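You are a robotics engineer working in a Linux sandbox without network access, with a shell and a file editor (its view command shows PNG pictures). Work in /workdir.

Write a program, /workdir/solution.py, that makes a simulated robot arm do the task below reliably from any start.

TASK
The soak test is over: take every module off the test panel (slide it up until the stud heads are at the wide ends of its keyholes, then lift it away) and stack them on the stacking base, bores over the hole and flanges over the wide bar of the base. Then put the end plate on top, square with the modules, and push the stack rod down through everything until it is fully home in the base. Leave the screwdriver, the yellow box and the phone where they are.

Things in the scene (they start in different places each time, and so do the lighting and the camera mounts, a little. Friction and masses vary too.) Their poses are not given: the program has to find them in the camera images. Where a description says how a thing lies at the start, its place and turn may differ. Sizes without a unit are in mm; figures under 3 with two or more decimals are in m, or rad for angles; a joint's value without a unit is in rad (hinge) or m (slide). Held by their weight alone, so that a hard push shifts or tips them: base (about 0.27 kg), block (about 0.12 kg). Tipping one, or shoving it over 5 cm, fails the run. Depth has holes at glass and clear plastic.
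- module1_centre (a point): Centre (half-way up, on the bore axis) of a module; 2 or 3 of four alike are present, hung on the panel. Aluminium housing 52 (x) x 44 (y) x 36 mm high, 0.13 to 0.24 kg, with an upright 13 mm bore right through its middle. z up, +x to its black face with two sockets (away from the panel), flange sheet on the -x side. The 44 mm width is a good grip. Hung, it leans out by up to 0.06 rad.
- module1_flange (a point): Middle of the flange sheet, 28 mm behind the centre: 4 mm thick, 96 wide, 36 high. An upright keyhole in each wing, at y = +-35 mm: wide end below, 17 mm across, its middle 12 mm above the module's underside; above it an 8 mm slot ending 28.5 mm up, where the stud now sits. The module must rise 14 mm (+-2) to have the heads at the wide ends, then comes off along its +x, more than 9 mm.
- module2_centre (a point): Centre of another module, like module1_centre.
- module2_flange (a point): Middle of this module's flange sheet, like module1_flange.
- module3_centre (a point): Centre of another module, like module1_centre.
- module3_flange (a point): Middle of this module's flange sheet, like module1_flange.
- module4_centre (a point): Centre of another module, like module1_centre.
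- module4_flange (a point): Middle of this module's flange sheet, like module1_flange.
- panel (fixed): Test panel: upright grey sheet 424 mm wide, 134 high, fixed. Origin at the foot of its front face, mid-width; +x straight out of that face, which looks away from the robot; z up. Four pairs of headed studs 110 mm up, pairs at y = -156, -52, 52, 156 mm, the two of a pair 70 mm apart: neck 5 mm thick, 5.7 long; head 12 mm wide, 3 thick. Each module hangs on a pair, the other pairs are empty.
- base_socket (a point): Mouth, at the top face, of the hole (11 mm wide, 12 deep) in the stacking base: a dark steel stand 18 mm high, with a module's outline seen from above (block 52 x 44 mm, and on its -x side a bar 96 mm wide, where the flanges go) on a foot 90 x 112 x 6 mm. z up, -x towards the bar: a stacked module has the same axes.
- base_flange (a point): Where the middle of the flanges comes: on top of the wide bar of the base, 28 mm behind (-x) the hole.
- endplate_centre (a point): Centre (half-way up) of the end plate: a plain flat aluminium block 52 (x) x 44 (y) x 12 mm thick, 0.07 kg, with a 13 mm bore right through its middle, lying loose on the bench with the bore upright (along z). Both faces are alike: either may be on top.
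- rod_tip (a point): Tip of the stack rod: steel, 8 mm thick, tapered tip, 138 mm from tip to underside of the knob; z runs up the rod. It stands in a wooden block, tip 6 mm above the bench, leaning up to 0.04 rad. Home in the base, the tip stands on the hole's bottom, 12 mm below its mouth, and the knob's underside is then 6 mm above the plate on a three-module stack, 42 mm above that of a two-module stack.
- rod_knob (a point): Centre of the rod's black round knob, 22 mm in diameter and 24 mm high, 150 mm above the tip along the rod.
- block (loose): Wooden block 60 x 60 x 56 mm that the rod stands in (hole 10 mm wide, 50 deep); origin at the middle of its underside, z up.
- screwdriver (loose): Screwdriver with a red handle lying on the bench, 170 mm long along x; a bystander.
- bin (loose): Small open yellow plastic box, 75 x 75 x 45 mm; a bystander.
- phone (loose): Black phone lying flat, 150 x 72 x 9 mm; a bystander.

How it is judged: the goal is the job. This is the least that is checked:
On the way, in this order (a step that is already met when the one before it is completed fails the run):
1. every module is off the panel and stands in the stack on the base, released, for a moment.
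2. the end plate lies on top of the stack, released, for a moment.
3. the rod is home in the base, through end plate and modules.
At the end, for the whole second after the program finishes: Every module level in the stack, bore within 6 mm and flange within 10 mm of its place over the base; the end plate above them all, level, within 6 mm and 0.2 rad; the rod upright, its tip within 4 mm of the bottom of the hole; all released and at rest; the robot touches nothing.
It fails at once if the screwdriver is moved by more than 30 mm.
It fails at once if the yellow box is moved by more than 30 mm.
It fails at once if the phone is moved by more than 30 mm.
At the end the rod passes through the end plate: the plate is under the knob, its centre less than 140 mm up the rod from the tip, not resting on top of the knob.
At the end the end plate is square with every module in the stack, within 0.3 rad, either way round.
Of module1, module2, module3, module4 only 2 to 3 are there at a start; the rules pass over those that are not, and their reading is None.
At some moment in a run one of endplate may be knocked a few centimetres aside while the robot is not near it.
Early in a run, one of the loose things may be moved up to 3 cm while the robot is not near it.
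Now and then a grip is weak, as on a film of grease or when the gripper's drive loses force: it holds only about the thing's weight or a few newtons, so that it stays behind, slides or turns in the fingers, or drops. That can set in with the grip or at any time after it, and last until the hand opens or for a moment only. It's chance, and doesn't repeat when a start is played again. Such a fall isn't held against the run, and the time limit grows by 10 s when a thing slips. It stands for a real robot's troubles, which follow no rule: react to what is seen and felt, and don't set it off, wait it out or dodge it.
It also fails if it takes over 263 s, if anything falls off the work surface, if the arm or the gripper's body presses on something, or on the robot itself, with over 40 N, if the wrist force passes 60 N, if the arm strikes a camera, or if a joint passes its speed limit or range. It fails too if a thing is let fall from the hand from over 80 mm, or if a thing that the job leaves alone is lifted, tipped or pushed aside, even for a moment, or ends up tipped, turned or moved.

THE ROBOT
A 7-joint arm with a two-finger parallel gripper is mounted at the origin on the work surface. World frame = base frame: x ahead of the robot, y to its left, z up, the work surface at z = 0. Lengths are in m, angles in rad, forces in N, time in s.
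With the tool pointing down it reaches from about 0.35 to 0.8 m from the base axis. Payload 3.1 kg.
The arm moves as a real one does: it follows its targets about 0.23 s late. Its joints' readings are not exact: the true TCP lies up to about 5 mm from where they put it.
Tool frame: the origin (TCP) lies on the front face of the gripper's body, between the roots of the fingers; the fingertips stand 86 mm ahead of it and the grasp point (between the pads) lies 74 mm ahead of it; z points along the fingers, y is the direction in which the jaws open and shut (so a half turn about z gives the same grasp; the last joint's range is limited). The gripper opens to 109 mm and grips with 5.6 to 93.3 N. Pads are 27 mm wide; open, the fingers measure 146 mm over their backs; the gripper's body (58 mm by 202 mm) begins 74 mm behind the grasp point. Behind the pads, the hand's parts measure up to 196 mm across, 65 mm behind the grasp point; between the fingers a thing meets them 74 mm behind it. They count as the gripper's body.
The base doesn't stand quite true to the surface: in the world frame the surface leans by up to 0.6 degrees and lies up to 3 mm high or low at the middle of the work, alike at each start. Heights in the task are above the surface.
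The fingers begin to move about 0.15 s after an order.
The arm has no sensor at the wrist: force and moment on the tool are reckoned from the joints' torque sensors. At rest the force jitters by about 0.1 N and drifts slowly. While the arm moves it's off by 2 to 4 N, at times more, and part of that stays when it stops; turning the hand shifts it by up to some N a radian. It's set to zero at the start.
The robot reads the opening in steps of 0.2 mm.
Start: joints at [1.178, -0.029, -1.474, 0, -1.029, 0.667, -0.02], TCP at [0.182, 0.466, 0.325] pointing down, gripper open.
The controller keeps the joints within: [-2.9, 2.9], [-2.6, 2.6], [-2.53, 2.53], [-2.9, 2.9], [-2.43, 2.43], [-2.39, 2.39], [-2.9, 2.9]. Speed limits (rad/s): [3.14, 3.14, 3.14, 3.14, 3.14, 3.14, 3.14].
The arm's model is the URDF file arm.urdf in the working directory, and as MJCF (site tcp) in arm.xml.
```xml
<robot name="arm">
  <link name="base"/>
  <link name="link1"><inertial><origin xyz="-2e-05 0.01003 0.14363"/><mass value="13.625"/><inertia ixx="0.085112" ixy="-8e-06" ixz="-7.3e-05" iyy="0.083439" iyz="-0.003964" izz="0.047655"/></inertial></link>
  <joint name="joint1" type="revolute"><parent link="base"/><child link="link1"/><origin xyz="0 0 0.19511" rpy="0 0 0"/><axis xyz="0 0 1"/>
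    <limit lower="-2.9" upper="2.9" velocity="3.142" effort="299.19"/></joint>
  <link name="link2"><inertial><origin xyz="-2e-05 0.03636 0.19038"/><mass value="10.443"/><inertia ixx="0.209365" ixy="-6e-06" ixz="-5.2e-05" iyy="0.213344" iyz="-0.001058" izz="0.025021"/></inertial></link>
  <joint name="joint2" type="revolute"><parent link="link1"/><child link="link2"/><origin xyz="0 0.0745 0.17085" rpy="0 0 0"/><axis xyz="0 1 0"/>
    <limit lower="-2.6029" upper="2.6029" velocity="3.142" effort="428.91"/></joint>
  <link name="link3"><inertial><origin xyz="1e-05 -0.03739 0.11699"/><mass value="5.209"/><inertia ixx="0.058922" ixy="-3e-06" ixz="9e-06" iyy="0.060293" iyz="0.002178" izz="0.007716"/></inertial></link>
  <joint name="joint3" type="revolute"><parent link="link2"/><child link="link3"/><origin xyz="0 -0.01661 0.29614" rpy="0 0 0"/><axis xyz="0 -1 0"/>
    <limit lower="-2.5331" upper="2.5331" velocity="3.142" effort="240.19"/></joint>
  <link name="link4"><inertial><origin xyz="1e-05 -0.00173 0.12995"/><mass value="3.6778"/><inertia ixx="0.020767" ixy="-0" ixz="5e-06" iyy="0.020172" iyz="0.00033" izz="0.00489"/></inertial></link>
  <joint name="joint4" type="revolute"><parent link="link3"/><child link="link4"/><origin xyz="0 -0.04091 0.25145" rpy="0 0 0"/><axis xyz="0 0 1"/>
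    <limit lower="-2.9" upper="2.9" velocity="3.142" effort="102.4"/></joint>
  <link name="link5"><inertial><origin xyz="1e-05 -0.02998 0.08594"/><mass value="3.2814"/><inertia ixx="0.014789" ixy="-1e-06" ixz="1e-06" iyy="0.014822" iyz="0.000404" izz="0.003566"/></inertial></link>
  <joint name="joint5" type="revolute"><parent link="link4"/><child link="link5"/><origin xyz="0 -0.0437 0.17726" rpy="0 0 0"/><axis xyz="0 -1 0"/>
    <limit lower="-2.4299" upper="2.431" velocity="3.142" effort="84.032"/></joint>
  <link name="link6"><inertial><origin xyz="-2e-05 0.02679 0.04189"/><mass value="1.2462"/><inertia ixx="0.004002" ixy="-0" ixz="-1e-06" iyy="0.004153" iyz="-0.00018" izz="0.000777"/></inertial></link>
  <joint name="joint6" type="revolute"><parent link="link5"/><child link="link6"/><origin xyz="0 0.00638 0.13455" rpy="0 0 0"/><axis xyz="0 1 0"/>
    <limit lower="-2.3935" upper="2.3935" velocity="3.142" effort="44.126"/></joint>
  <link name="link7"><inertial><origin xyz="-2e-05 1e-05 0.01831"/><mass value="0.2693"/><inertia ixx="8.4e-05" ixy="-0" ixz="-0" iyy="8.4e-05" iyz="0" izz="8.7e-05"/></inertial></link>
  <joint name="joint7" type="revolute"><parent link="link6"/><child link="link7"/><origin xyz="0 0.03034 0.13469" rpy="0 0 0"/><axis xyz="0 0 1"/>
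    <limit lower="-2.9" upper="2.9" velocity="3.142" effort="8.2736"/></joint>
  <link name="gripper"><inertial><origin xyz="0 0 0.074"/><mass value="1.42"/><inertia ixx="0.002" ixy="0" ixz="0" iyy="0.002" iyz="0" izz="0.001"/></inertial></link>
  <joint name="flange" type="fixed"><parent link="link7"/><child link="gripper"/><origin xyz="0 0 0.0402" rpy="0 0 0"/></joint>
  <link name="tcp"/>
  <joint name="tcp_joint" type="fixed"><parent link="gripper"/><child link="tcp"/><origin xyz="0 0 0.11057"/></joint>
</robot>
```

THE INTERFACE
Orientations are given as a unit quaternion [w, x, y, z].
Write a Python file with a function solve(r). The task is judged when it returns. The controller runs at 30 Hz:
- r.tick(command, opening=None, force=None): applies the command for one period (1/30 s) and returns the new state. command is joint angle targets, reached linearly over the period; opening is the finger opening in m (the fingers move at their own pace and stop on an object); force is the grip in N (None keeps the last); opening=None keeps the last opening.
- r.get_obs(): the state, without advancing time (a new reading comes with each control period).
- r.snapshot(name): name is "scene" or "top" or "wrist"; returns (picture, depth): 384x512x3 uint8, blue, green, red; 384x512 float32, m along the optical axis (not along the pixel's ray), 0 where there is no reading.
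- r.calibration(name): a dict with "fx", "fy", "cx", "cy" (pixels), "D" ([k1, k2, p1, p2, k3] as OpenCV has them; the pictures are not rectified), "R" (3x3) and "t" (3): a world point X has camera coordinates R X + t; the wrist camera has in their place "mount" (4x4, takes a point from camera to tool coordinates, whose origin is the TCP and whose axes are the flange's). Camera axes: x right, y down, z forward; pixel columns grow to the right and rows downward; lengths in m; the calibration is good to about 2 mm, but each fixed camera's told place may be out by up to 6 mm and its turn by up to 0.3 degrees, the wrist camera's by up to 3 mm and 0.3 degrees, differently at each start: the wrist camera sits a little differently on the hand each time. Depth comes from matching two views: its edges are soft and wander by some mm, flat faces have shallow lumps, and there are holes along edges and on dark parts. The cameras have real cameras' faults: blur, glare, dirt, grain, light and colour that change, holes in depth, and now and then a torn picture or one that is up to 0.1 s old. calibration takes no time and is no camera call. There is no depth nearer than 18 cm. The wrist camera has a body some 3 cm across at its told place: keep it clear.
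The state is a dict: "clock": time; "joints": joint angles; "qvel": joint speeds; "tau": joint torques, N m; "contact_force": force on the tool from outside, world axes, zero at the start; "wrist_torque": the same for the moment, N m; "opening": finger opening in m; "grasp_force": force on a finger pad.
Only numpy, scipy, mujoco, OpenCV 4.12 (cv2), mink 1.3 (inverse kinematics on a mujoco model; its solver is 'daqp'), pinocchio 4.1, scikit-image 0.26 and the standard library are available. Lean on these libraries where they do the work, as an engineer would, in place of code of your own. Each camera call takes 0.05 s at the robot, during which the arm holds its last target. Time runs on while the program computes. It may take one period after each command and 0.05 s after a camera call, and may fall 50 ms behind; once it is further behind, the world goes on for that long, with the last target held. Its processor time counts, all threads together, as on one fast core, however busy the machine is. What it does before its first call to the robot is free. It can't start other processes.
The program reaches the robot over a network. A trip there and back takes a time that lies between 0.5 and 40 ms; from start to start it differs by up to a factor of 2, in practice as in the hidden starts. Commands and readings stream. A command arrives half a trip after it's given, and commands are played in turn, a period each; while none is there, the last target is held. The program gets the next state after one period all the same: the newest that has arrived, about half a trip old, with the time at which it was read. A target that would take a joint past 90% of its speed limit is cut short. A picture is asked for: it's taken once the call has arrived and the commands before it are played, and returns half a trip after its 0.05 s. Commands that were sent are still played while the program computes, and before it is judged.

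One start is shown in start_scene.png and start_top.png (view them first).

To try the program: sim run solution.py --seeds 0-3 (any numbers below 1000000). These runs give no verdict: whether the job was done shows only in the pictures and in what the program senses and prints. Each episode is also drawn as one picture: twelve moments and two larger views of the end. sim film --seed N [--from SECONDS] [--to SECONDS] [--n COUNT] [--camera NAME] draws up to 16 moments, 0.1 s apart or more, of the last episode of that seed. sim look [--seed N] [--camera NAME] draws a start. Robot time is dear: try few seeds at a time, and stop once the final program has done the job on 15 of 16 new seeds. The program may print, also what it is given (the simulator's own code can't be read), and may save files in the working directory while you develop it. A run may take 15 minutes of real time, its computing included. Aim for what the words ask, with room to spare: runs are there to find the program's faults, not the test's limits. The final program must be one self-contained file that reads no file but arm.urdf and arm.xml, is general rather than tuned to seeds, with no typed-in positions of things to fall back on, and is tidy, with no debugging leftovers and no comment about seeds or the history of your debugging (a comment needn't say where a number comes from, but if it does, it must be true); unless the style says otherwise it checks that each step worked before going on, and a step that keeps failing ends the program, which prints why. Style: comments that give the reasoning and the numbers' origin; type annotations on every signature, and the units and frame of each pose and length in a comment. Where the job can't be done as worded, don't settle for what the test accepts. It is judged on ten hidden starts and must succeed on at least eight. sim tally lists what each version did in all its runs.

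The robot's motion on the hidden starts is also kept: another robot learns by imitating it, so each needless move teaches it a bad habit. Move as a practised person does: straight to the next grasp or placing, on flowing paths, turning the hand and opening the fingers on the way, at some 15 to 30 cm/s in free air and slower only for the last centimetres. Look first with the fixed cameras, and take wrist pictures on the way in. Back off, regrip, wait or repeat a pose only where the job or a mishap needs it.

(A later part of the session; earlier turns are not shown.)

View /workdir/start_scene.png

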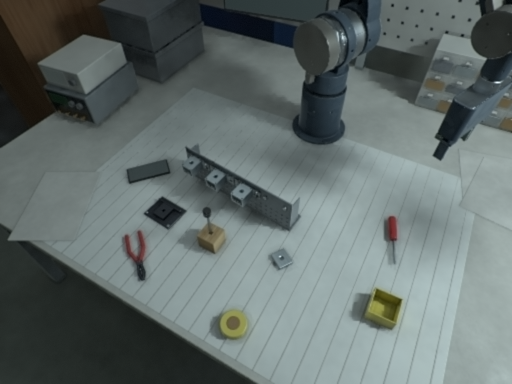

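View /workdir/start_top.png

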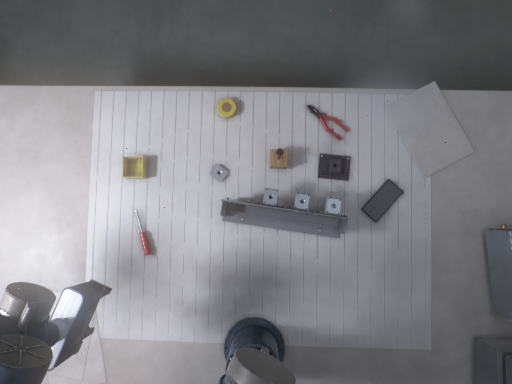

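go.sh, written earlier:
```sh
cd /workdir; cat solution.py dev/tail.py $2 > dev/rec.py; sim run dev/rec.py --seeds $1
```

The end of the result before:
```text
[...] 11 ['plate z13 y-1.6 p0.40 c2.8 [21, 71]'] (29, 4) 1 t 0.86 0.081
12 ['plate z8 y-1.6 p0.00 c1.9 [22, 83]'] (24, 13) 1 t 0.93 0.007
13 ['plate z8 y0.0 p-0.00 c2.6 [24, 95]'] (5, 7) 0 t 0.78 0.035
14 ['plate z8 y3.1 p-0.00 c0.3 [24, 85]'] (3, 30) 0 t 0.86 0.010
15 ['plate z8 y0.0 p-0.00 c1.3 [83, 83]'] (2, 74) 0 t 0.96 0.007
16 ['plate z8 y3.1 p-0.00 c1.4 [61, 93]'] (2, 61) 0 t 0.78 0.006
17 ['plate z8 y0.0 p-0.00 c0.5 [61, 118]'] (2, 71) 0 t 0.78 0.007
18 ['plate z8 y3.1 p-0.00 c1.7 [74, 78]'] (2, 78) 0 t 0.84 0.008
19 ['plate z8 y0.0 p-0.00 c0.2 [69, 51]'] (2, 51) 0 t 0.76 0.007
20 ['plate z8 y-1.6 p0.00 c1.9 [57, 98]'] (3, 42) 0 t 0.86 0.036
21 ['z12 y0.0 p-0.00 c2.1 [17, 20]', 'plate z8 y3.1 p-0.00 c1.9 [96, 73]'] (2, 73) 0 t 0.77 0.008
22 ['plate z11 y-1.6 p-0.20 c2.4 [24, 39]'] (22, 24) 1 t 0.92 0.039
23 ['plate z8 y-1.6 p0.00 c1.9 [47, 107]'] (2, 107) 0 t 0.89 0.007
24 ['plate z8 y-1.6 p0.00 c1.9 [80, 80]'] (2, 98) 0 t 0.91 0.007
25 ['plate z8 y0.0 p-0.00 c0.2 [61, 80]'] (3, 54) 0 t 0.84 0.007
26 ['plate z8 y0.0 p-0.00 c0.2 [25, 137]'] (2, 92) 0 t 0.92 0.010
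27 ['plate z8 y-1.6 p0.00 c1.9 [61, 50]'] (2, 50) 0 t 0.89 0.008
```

```bash
cd /workdir && wc -l solution.py && sed -n 1,420p solution.py
```

```bash
cd /workdir && sed -n 421,800p solution.py
```

```bash
cd /workdir && sed -n 801,1300p solution.py; cat dev/go.sh dev/tail.py dev/ed.py
```

```text
1569 solution.py
"""Take the modules off the test panel, stack them on the base, cap and pin the stack.

The fixed cameras find everything to about a centimetre. The wrist camera, calibrated on the
fingers, measures each thing on the way in; for placing it measures the load and the base in the
same picture, so that the errors of the arm and of the camera's mount cancel. Every step is
checked by picture, force or finger opening, and a thing that slips is found and taken again.

Poses are 4x4 matrices in m, in the world (robot base) frame unless said otherwise. Angles are in
rad. Heights are above the bench. A box is the 4x4 map of the cube [-1, 1]^3 onto it.
"""

from collections import deque
from collections.abc import Callable, Iterable, Sequence
from dataclasses import dataclass, field
from typing import Any

import cv2
import mink
import mujoco
import numpy as np
import pinocchio
from scipy.spatial.transform import Rotation

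Array = np.ndarray
Span = tuple[float, float]
MM = 0.001
UP = np.array([0.0, 0.0, 1.0])


class Trouble(Exception):
    """A step did not work; the message says why."""


class Lost(Trouble):
    """The thing in work is not where it was thought to be."""


class GiveUp(Exception):
    """Trying again has not helped."""


# ------------------------------------------------------------------------------ geometry

def frame(x: float = 0.0, y: float = 0.0, z: float = 0.0,
          yaw: float = 0.0, pitch: float = 0.0, roll: float = 0.0) -> Array:
    """Pose from a position (m) and turns about z, y and x in that order (rad)."""
    pose = np.eye(4)
    pose[:3, :3] = pinocchio.rpy.rpyToMatrix(float(roll), float(pitch), float(yaw))
    pose[:3, 3] = x, y, z
    return pose


def unframe(pose: Array) -> Array:
    """The six arguments of `frame` that give a pose."""
    return np.array([*pose[:3, 3], *pinocchio.rpy.matrixToRpy(pose[:3, :3].copy())[::-1]])


def yaw_of(pose: Array) -> float:
    """Heading (rad) of a pose's x axis."""
    return float(np.arctan2(pose[1, 0], pose[0, 0]))


def wrap(angle: float) -> float:
    """The same angle (rad) within half a turn of zero."""
    return (angle + np.pi) % (2 * np.pi) - np.pi


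def angle_between(first: Array, second: Array) -> float:
    """The turn (rad) from one pose to another."""
    return float(np.arccos(np.clip((np.sum(first[:3, :3] * second[:3, :3]) - 1) / 2, -1, 1)))


def distance_between(first: Array, second: Array) -> float:
    """The distance (m) from one pose to another."""
    return float(np.linalg.norm(first[:3, 3] - second[:3, 3]))


def shifted(pose: Array, shift: Array) -> Array:
    """A pose moved by a vector (m) of the frame that it is given in."""
    return frame(*shift) @ pose


def carry(pose: Array, points: Array) -> Array:
    """Points (m) given in the frame of `pose`, in the frame that `pose` is given in."""
    return points @ pose[:3, :3].T + pose[:3, 3]


def box(x: Span, y: Span, z: Span) -> Array:
    """A box (m) from its spans (mm)."""
    spans = np.array([x, y, z]) * MM
    result = np.diag([*np.abs(spans[:, 1] - spans[:, 0]) / 2, 1.0])
    result[:3, 3] = spans.mean(axis=1)
    return result


def inside(points: Array, boxes: Array, margin: float = 0.0) -> Array:
    """Which points lie in one of the boxes, grown by `margin` (all in one frame, m)."""
    limits = 1 + margin / np.linalg.norm(boxes[:, :3, :3], axis=1)
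    return np.any([(np.abs(carry(inverse, points)) < limit).all(axis=-1)
                   for inverse, limit in zip(np.linalg.inv(boxes), limits)], axis=0)


def hidden(points: Array, eye: Array, boxes: Array) -> Array:
    """Which points one of the boxes hides from `eye` (all in one frame, m)."""
    inverse = np.linalg.inv(boxes)
    start = (inverse[:, :3, :3] @ eye + inverse[:, :3, 3])[:, :, None]
    ray = inverse[:, :3, :3] @ (points - eye).T + 1e-12
    near, far = (-1 - start) / ray, (1 - start) / ray
    enter, leave = np.minimum(near, far).max(axis=1), np.maximum(near, far).min(axis=1)
    return ((enter < leave) & (enter < 1) & (leave > 0)).any(axis=0)


def separations(first: Array, second: Array) -> tuple[Array, Array, Array]:
    """For world boxes (broadcast): their six face normals, turned upward, and along each how
    far (m) the first's centre lies past the second's, and how far it must for them to part."""
    first, second = np.broadcast_arrays(first, second)
    sides = np.concatenate([first[..., :3, :3], second[..., :3, :3]], axis=-1)
    axes = np.swapaxes(sides / np.linalg.norm(sides, axis=-2, keepdims=True), -1, -2)
    axes = axes * np.where(axes[..., 2:] < 0, -1, 1)
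    return axes, (axes @ (first - second)[..., :3, 3:])[..., 0], np.abs(axes @ sides).sum(axis=-1)


def room(moving: Array, fixed: Array) -> Array:
    """The gap (m, negative: overlap) from some world boxes to each of some others; never more
    than the true distance."""
    _, apart, extent = separations(moving[:, None], fixed)
    return (np.abs(apart) - extent).max(axis=-1).min(axis=0)


# ------------------------------------------------------------------------------ pictures

class Lens:
    """A camera's optics: turns its pictures into those of an ideal pinhole camera."""

    def __init__(self, calibration: dict[str, Any]) -> None:
        c = calibration
        self.matrix = np.array([[c["fx"], 0, c["cx"]], [0, c["fy"], c["cy"]], [0, 0, 1.0]])
        self.maps = cv2.initUndistortRectifyMap(self.matrix, np.asarray(c["D"]), None,
                                                self.matrix, (512, 384), cv2.CV_32FC1)
        pixels = np.dstack([*np.meshgrid(np.arange(512), np.arange(384)), np.ones((384, 512))])
        self.rays = (pixels @ np.linalg.inv(self.matrix).T).astype(np.float32)


class View:
    """A picture, with its depth turned into heights above the bench as seen in that same
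    picture, which takes the bench's lean and the camera's error in height out of them."""

    def __init__(self, shot: tuple[Array, Array], lens: Lens, pose: Array) -> None:
        self.lens, self.pose, self.eye = lens, pose, pose[:3, 3]  # the camera in the world
        self.projection = lens.matrix @ np.linalg.inv(pose)[:3]
        self.colour = cv2.remap(shot[0], *lens.maps, cv2.INTER_LINEAR).astype(np.float32)
        self.depth = cv2.remap(shot[1], *lens.maps, cv2.INTER_NEAREST)
        self.depth[self.depth <= 0] = np.nan
        self.normal, self.offset = self.fit_bench()  # the bench is normal . p = offset (world, m)
        along = (pose[:3, :3].T @ self.normal).astype(np.float32)
        self.heights = self.depth * (lens.rays @ along) + np.float32(self.height_of(self.eye))

    def points(self, where: Any = np.s_[:]) -> Array:
        """World points (m) of those of some pixels (an index) that have depth."""
        depth = self.depth[where]
        seen = np.isfinite(depth)
        return carry(self.pose, self.lens.rays[where][seen] * depth[seen, None])

    def fit_bench(self) -> tuple[Array, float]:
        """The plane of the many points near z = 0, with the things on it trimmed away."""
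        points = self.points(np.s_[::5, ::5])
        points = points[(np.abs(points[:, 2]) < 0.04) & (np.hypot(points[:, 0], points[:, 1]) < 0.9)]
        if len(points) < 100:
            return UP, 0.0
        basis = np.column_stack([points[:, :2], np.ones(len(points))])
        error = points[:, 2] - np.median(points[:, 2])
        for _ in range(5):
            keep = np.abs(error) <= 2.5 * np.median(np.abs(error))
            slope = np.linalg.lstsq(basis[keep], points[keep, 2], rcond=None)[0]
            error = points[:, 2] - basis @ slope
        normal = np.array([-slope[0], -slope[1], 1.0])
        return normal / np.linalg.norm(normal), float(slope[2] / np.linalg.norm(normal))

    def height_of(self, points: Array) -> Array:
        """Height (m) of world points above the bench."""
        return points @ self.normal - self.offset

    def level(self, x: float, y: float, height: float, yaw: float = 0.0) -> Array:
        """World pose at (x, y), `height` (m) above the bench and level with it, headed `yaw`."""
        side = np.cross(self.normal, [np.cos(yaw), np.sin(yaw), 0.0])
        side /= np.linalg.norm(side)
        pose = frame(x, y, (height + self.offset - self.normal[:2] @ (x, y)) / self.normal[2])
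        pose[:3, :3] = np.column_stack([np.cross(side, self.normal), side, self.normal])
        return pose

    def pixels(self, points: Array) -> Array:
        """Pixels (column, row) of world points (m)."""
        scaled = points @ self.projection[:, :3].T + self.projection[:, 3]
        return scaled[..., :2] / scaled[..., 2:]

    def window(self, points: Array, border: int) -> tuple[slice, slice]:
        """The rows and columns that hold some world points (m), with a border (pixels)."""
        pixels = self.pixels(points)
        low, high = np.clip([pixels.min(axis=0) - border, pixels.max(axis=0) + border], 0, 512).astype(int)
        return np.s_[low[1]:high[1], low[0]:high[0]]

    def slopes(self, window: tuple[slice, slice]) -> Array:
        """The change along columns and rows of brightness, then of red against blue, over the
        steepest change nearby plus the grain. So a faint clean edge counts nearly as much as a
        harsh shadow, and noise counts little."""
        smooth = cv2.GaussianBlur(self.colour[window], (0, 0), 0.7)
        channels = cv2.split(cv2.transform(smooth, np.array([[0.3, 0.4, 0.3], [-0.4, 0.0, 0.4]])))
        slopes = [cv2.Sobel(c, cv2.CV_32F, dx, 1 - dx, scale=1 / 8) for c in channels for dx in (1, 0)]
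        size = np.sqrt(sum(slope * slope for slope in slopes))
        grain = 1.0 + 2 * float(np.percentile(size[::3, ::3], 30))  # grey levels a pixel
        return cv2.merge(slopes) / (cv2.blur(cv2.dilate(size, np.ones((3, 3))), (3, 3)) + grain)[..., None]


class Plan:
    """A view redrawn on a level grid `height` above the bench and `reach` to each side of
    `centre` (world x, y; all m), so that whatever lies at that height has its true shape."""

    def __init__(self, view: View, centre: Sequence[float], height: float, reach: float, cell: float) -> None:
        self.view, self.height, self.cell = view, height, cell
        self.size = 2 * int(reach / cell) + 1
        corner = -(self.size // 2) * cell
        self.pose = view.level(centre[0], centre[1], height) @ frame(corner, corner)  # the first cell
        self.to_world = self.pose @ np.array([[cell, 0, 0], [0, cell, 0], [0, 0, 0], [0, 0, 1.0]])

    def points(self) -> Array:
        """World points (m) of the cells."""
        index = np.arange(self.size)
        return np.dstack([*np.meshgrid(index, index), np.ones((self.size,) * 2)]) @ self.to_world[:3].T

    def draw(self, image: Array) -> Array:
        """An image of the view on this grid; NaN outside the picture."""
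        return cv2.warpPerspective(image, self.view.projection @ self.to_world, (self.size,) * 2,
                                   flags=cv2.INTER_NEAREST | cv2.WARP_INVERSE_MAP, borderValue=[np.nan] * 3)

    def surface(self) -> Array:
        """+1 where depth finds a surface at this height, -1 where it sees through to something
        lower, 0 where it has a hole or something higher is in the way."""
        band = min(self.height / 2, 6 * MM)
        above = self.draw(self.view.heights) - self.height
        return np.where(above < 2 * band, np.clip(1 + above / band, -1, 1), 0).astype(np.float32)

    def darkness(self) -> Array:
        """+1 where the picture is far darker than the bench, -1 where it is about as bright,
        0 where something tall is in the way."""
        grey = self.draw(self.view.colour).mean(axis=2)
        bench = np.nanpercentile(grey, 70) + 1 if np.isfinite(grey).any() else 1.0
        dark = np.nan_to_num(np.clip((0.65 - grey / bench) / 0.25, -1, 1))
        return np.where(self.draw(self.view.heights) > 30 * MM, 0, dark).astype(np.float32)

    def vivid(self) -> Array:
        """Which cells are wood, red or yellow; judged against the bench, as the light varies."""
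        colour = self.draw(cv2.blur(self.view.colour, (3, 3)))
        warmth = (colour[..., 2] - colour[..., 0]) / (colour[..., 2] + colour[..., 0] + 20)
        return warmth - np.nanmedian(warmth) > 0.07

    def dots(self) -> Array:
        """0 to 1: how clearly a cell lies near a low dark spot as wide as a bore."""
        grey = cv2.medianBlur(self.view.colour.mean(axis=2), 3)  # the median drops dead pixels
        grey = np.nan_to_num(np.log(self.draw(grey) + 10))
        ring = [np.round(12 * MM / self.cell * np.array([np.cos(a), np.sin(a)])).astype(int)
                for a in np.arange(8) * np.pi / 4]
        dots = np.clip((np.min([np.roll(grey, step, (0, 1)) for step in ring], axis=0) - grey) / 0.25, 0, 1)
        dots[cv2.dilate(np.nan_to_num(self.draw(self.view.heights)), np.ones((3, 3))) > 35 * MM] = 0
        return cv2.dilate(dots, np.ones((5, 5)))  # the fixed cameras disagree by up to a centimetre

    def match(self, evidence: Array, size: Span, yaws: Iterable[float],
              bore: float = 0.0, bonus: Array | float = 0.0) -> tuple[Array, float]:
        """Find a rectangle of `size` with a `bore` (mm) in a map of evidence for it. Returns its
        world pose and a score: 1 if all is for it inside and against it around, plus `bonus`."""
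        half = int((np.hypot(*size) / 2 + 8) * MM / self.cell)
        u, v = np.meshgrid(*[np.arange(-half, half + 1) * self.cell / MM] * 2)
        padded = np.pad(evidence.astype(np.float32), half)
        best = (-np.inf, (0, 0), 0.0)
        for yaw in yaws:
            x, y = u * np.cos(yaw) + v * np.sin(yaw), v * np.cos(yaw) - u * np.sin(yaw)
            out = np.maximum(np.abs(x) - size[0] / 2, np.abs(y) - size[1] / 2)
            face = np.clip(0.5 - np.maximum(out, bore / 2 - np.hypot(x, y)) * MM / self.cell, 0, 1)
            around = (1 - face) * (out < 8)
            template = (face / face.sum() - around / around.sum()).astype(np.float32) / 2
            _, score, _, where = cv2.minMaxLoc(cv2.matchTemplate(padded, template, cv2.TM_CCORR) + bonus)
            best = max(best, (score, where, yaw))
        score, (column, row), yaw = best
        return self.pose @ frame(column * self.cell, row * self.cell, 0.0, yaw), score


# ------------------------------------------------------------------------------ edge fitting
# Edges are an array with a row per edge point: its place (m) and direction in the thing's frame,
# then +1 if the picture is brighter to its right as the camera sees it, -1 if darker, 0 if either.
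# A model gives the edges that show from a camera position (m) in the thing's frame.

Model = Callable[[Array], Array]
SUPPORT = 0.4  # in recorded pictures right poses showed 0.5 to 0.95 of their edges, wrong ones up to 0.4


def line(start: Sequence[float], end: Sequence[float], sign: int = 0) -> Array:
    """Edge points about every 3 mm between two points (mm)."""
    start, end = np.array(start, float), np.array(end, float)
    length = np.linalg.norm(end - start)
    count = max(2, int(length / 3))
    places = start + np.outer((np.arange(count) + 0.5) / count, end - start)
    return np.column_stack([places * MM, np.tile([*(end - start) / length, sign], (count, 1))])


def circle(centre: Sequence[float], radius: float, sign: int, count: int) -> Array:
    """Edge points around a circle about z (mm); sign +1 is a dark spot seen from above."""
    angle = np.arange(count) * 2 * np.pi / count
    cos, sin, zero = np.cos(angle), np.sin(angle), np.zeros(count)
    places = centre + radius * np.column_stack([cos, sin, zero])
    return np.column_stack([places * MM, -sin, cos, zero, zero + sign])


def box_edges(spans: Sequence[Span], eye: Array, outline_only: bool = False) -> Array:
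    """The edges of a box (spans in mm) that show from `eye` (m, same frame)."""
    facing = [(eye[i] < low * MM, eye[i] > high * MM) for i, (low, high) in enumerate(spans)]
    edges = [np.empty((0, 7))]
    for along, i, j in ((0, 1, 2), (1, 2, 0), (2, 0, 1)):
        for a, b in np.ndindex(2, 2):
            if facing[i][a] != facing[j][b] or (facing[i][a] and not outline_only):
                ends = np.zeros((2, 3))
                ends[:, along], ends[:, i], ends[:, j] = spans[along], spans[i][a], spans[j][b]
                edges.append(line(*ends))
    return np.vstack(edges)


def rebased(model: Model, pose: Array) -> Model:
    """The model of a thing that has `pose` in some frame, as a model in that frame."""
    def edges_there(eye: Array) -> Array:
        """The thing's edges in that frame."""
        edges = model(carry(np.linalg.inv(pose), eye))
        return np.column_stack([carry(pose, edges[:, :3]), edges[:, 3:6] @ pose[:3, :3].T, edges[:, 6]])
    return edges_there


@dataclass
class Fit:
    """Result of an edge fit."""

    pose: Array
    support: float  # share of the visible edge points at which the picture has an edge
    score: float  # 0 to 1: their mean edge strength, to compare poses by


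def fit_edges(view: View, model: Model, pose: Array, spread: Sequence[float], screens: Array) -> Fit:
    """Shift a thing from a world pose until its edges lie on the picture's. `spread` is how far
    it may be off along (mm) and about (mrad) its x, y, z; `screens` are world boxes that may
    hide parts of it."""
    spread = np.array(spread) * MM
    edges = model(carry(np.linalg.inv(pose), view.eye))
    pixels = view.pixels(carry(pose, edges[:, :3]))
    framed = ((pixels > 8) & (pixels < (503, 375))).all(axis=1)
    edges = edges[framed & ~hidden(carry(pose, edges[:, :3]), view.eye, screens)]
    if len(edges) < 20:
        return Fit(pose, 0.0, 0.0)
    places, directions, signs = edges[:, :3], edges[:, 3:6], edges[:, 6:].astype(np.float32)
    window = view.window(carry(pose, places), 20)
    image, corner = view.slopes(window), np.float32([window[1].start, window[0].start])

    def moved(step: Array) -> Array:
        """The world pose after a step, given in units of `spread`."""
        x, y, z, roll, pitch, yaw = step * spread
        return pose @ frame(x, y, z, yaw, pitch, roll)

    def strength(at: Array, normals: Array) -> Array:
        """0 to 1: how clearly the picture has an edge at some pixels for each edge point."""
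        slopes = cv2.remap(image, at.astype(np.float32) - corner, None, cv2.INTER_LINEAR)
        across, down = normals.T.astype(np.float32)[:, :, None]
        light = slopes[..., 0] * across + slopes[..., 1] * down
        warmth = slopes[..., 2] * across + slopes[..., 3] * down
        return np.where(signs == 0, np.sqrt(light * light + warmth * warmth), np.maximum(light * signs, 0))

    def linearise(step: Array) -> tuple[Array, Array, Array]:
        """Pixels of the edge points, their normals, and how the pixels follow the step."""
        now = moved(step)
        at = view.pixels(carry(now, places))
        along = view.pixels(carry(now, places + 0.1 * MM * directions)) - at
        along /= np.linalg.norm(along, axis=1, keepdims=True)
        follow = [view.pixels(carry(moved(step + 0.01 * axis), places)) - at for axis in np.eye(6)]
        return at, np.column_stack([-along[:, 1], along[:, 0]]), np.stack(follow, axis=2) / 0.01

    # First try poses all over the spread, as the nearest edge is often the wrong one.
    step, random = np.zeros(6), np.random.default_rng(0)
    at, normals, follow = linearise(step)
    for scale in (1.0, 0.5, 0.25):
        tries = step + np.vstack([np.zeros(6), random.normal(0, scale, (250, 6)) * (spread > 0)])
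        scores = strength(at[:, None] + np.swapaxes(follow @ tries.T, 1, 2), normals).mean(axis=0)
        step = tries[np.argmax(scores - 0.003 * np.sum(tries ** 2, axis=1))]
    # Then Gauss-Newton on the distances to the nearest edges, with the spread as a prior.
    offsets = np.linspace(-2.5, 2.5, 21)  # pixels
    for _ in range(3):
        at, normals, follow = linearise(step)
        profile = strength(at[:, None] + offsets[:, None] * normals[:, None], normals)
        peaks = (profile[:, 1:-1] >= profile[:, :-2]) & (profile[:, 1:-1] > profile[:, 2:])
        merit = profile[:, 1:-1] * peaks * np.exp(-offsets[1:-1] ** 2 / 8)
        found, clearness = offsets[1:-1][merit.argmax(axis=1)], merit.max(axis=1)
        rows, change = np.einsum("ni,nij->nj", normals, follow), np.zeros(6)
        for width in (2.0, 1.0, 0.7):  # pixels: ever less patience with stray edges
            weights = 2 * clearness ** 2 / (1 + ((found - rows @ change) / width) ** 2)
            change = np.linalg.solve(rows.T * weights @ rows + np.eye(6), rows.T @ (weights * found) - step)
        step = step + change
    support = np.mean((clearness > 0.4) & (np.abs(found - rows @ change) < 0.9))
    return Fit(moved(step), float(support), float(profile[:, len(offsets) // 2].mean()))


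# ------------------------------------------------------------------------------ hand and things
# Sizes are the task's unless said to be from pictures. The hand frame has its origin at the grasp
# point, z up along the fingers, y along the jaws' travel and x towards the wrist camera, so that
# it is parallel to a module gripped from above.

TOOL_IN_HAND = frame(z=74 * MM) @ np.diag([-1.0, 1.0, -1.0, 1.0])
# Panel frame: the sheet with its braces behind (their depth from pictures), and the row of studs.
PANEL_BOXES = np.array([box((-55, 0), (-212, 212), (0, 134)), box((0, 9), (-197, 197), (104, 116))])
SLOTS = (-156 * MM, -52 * MM, 52 * MM, 156 * MM)  # the stud pairs along the panel's y
# A hung module's centre in the frame of its slot: the studs' middles are 26 mm up its flange, and
# it leans out as far as their 1.7 mm of play lets it.
HUNG_AT, HUNG_LEAN = frame(31 * MM, 0.0, 100.5 * MM), frame(pitch=0.055)
# Socket frame: foot, block and bar. The foot's middle is 4 mm behind the hole (from pictures).
BASE_BOXES = np.array([box((-49, 41), (-56, 56), (-18, -12)), box((-32, 26), (-22, 22), (-12, 0)),
                       box((-32, -26), (-48, 48), (-12, 0))])
SOCKET_ON_FOOT = frame(4 * MM, 0.0, 12 * MM)  # from the middle of the foot's top
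BLOCK_BOX = box((-30, 30), (-30, 30), (-56, 0))  # from the middle of the block's top
```

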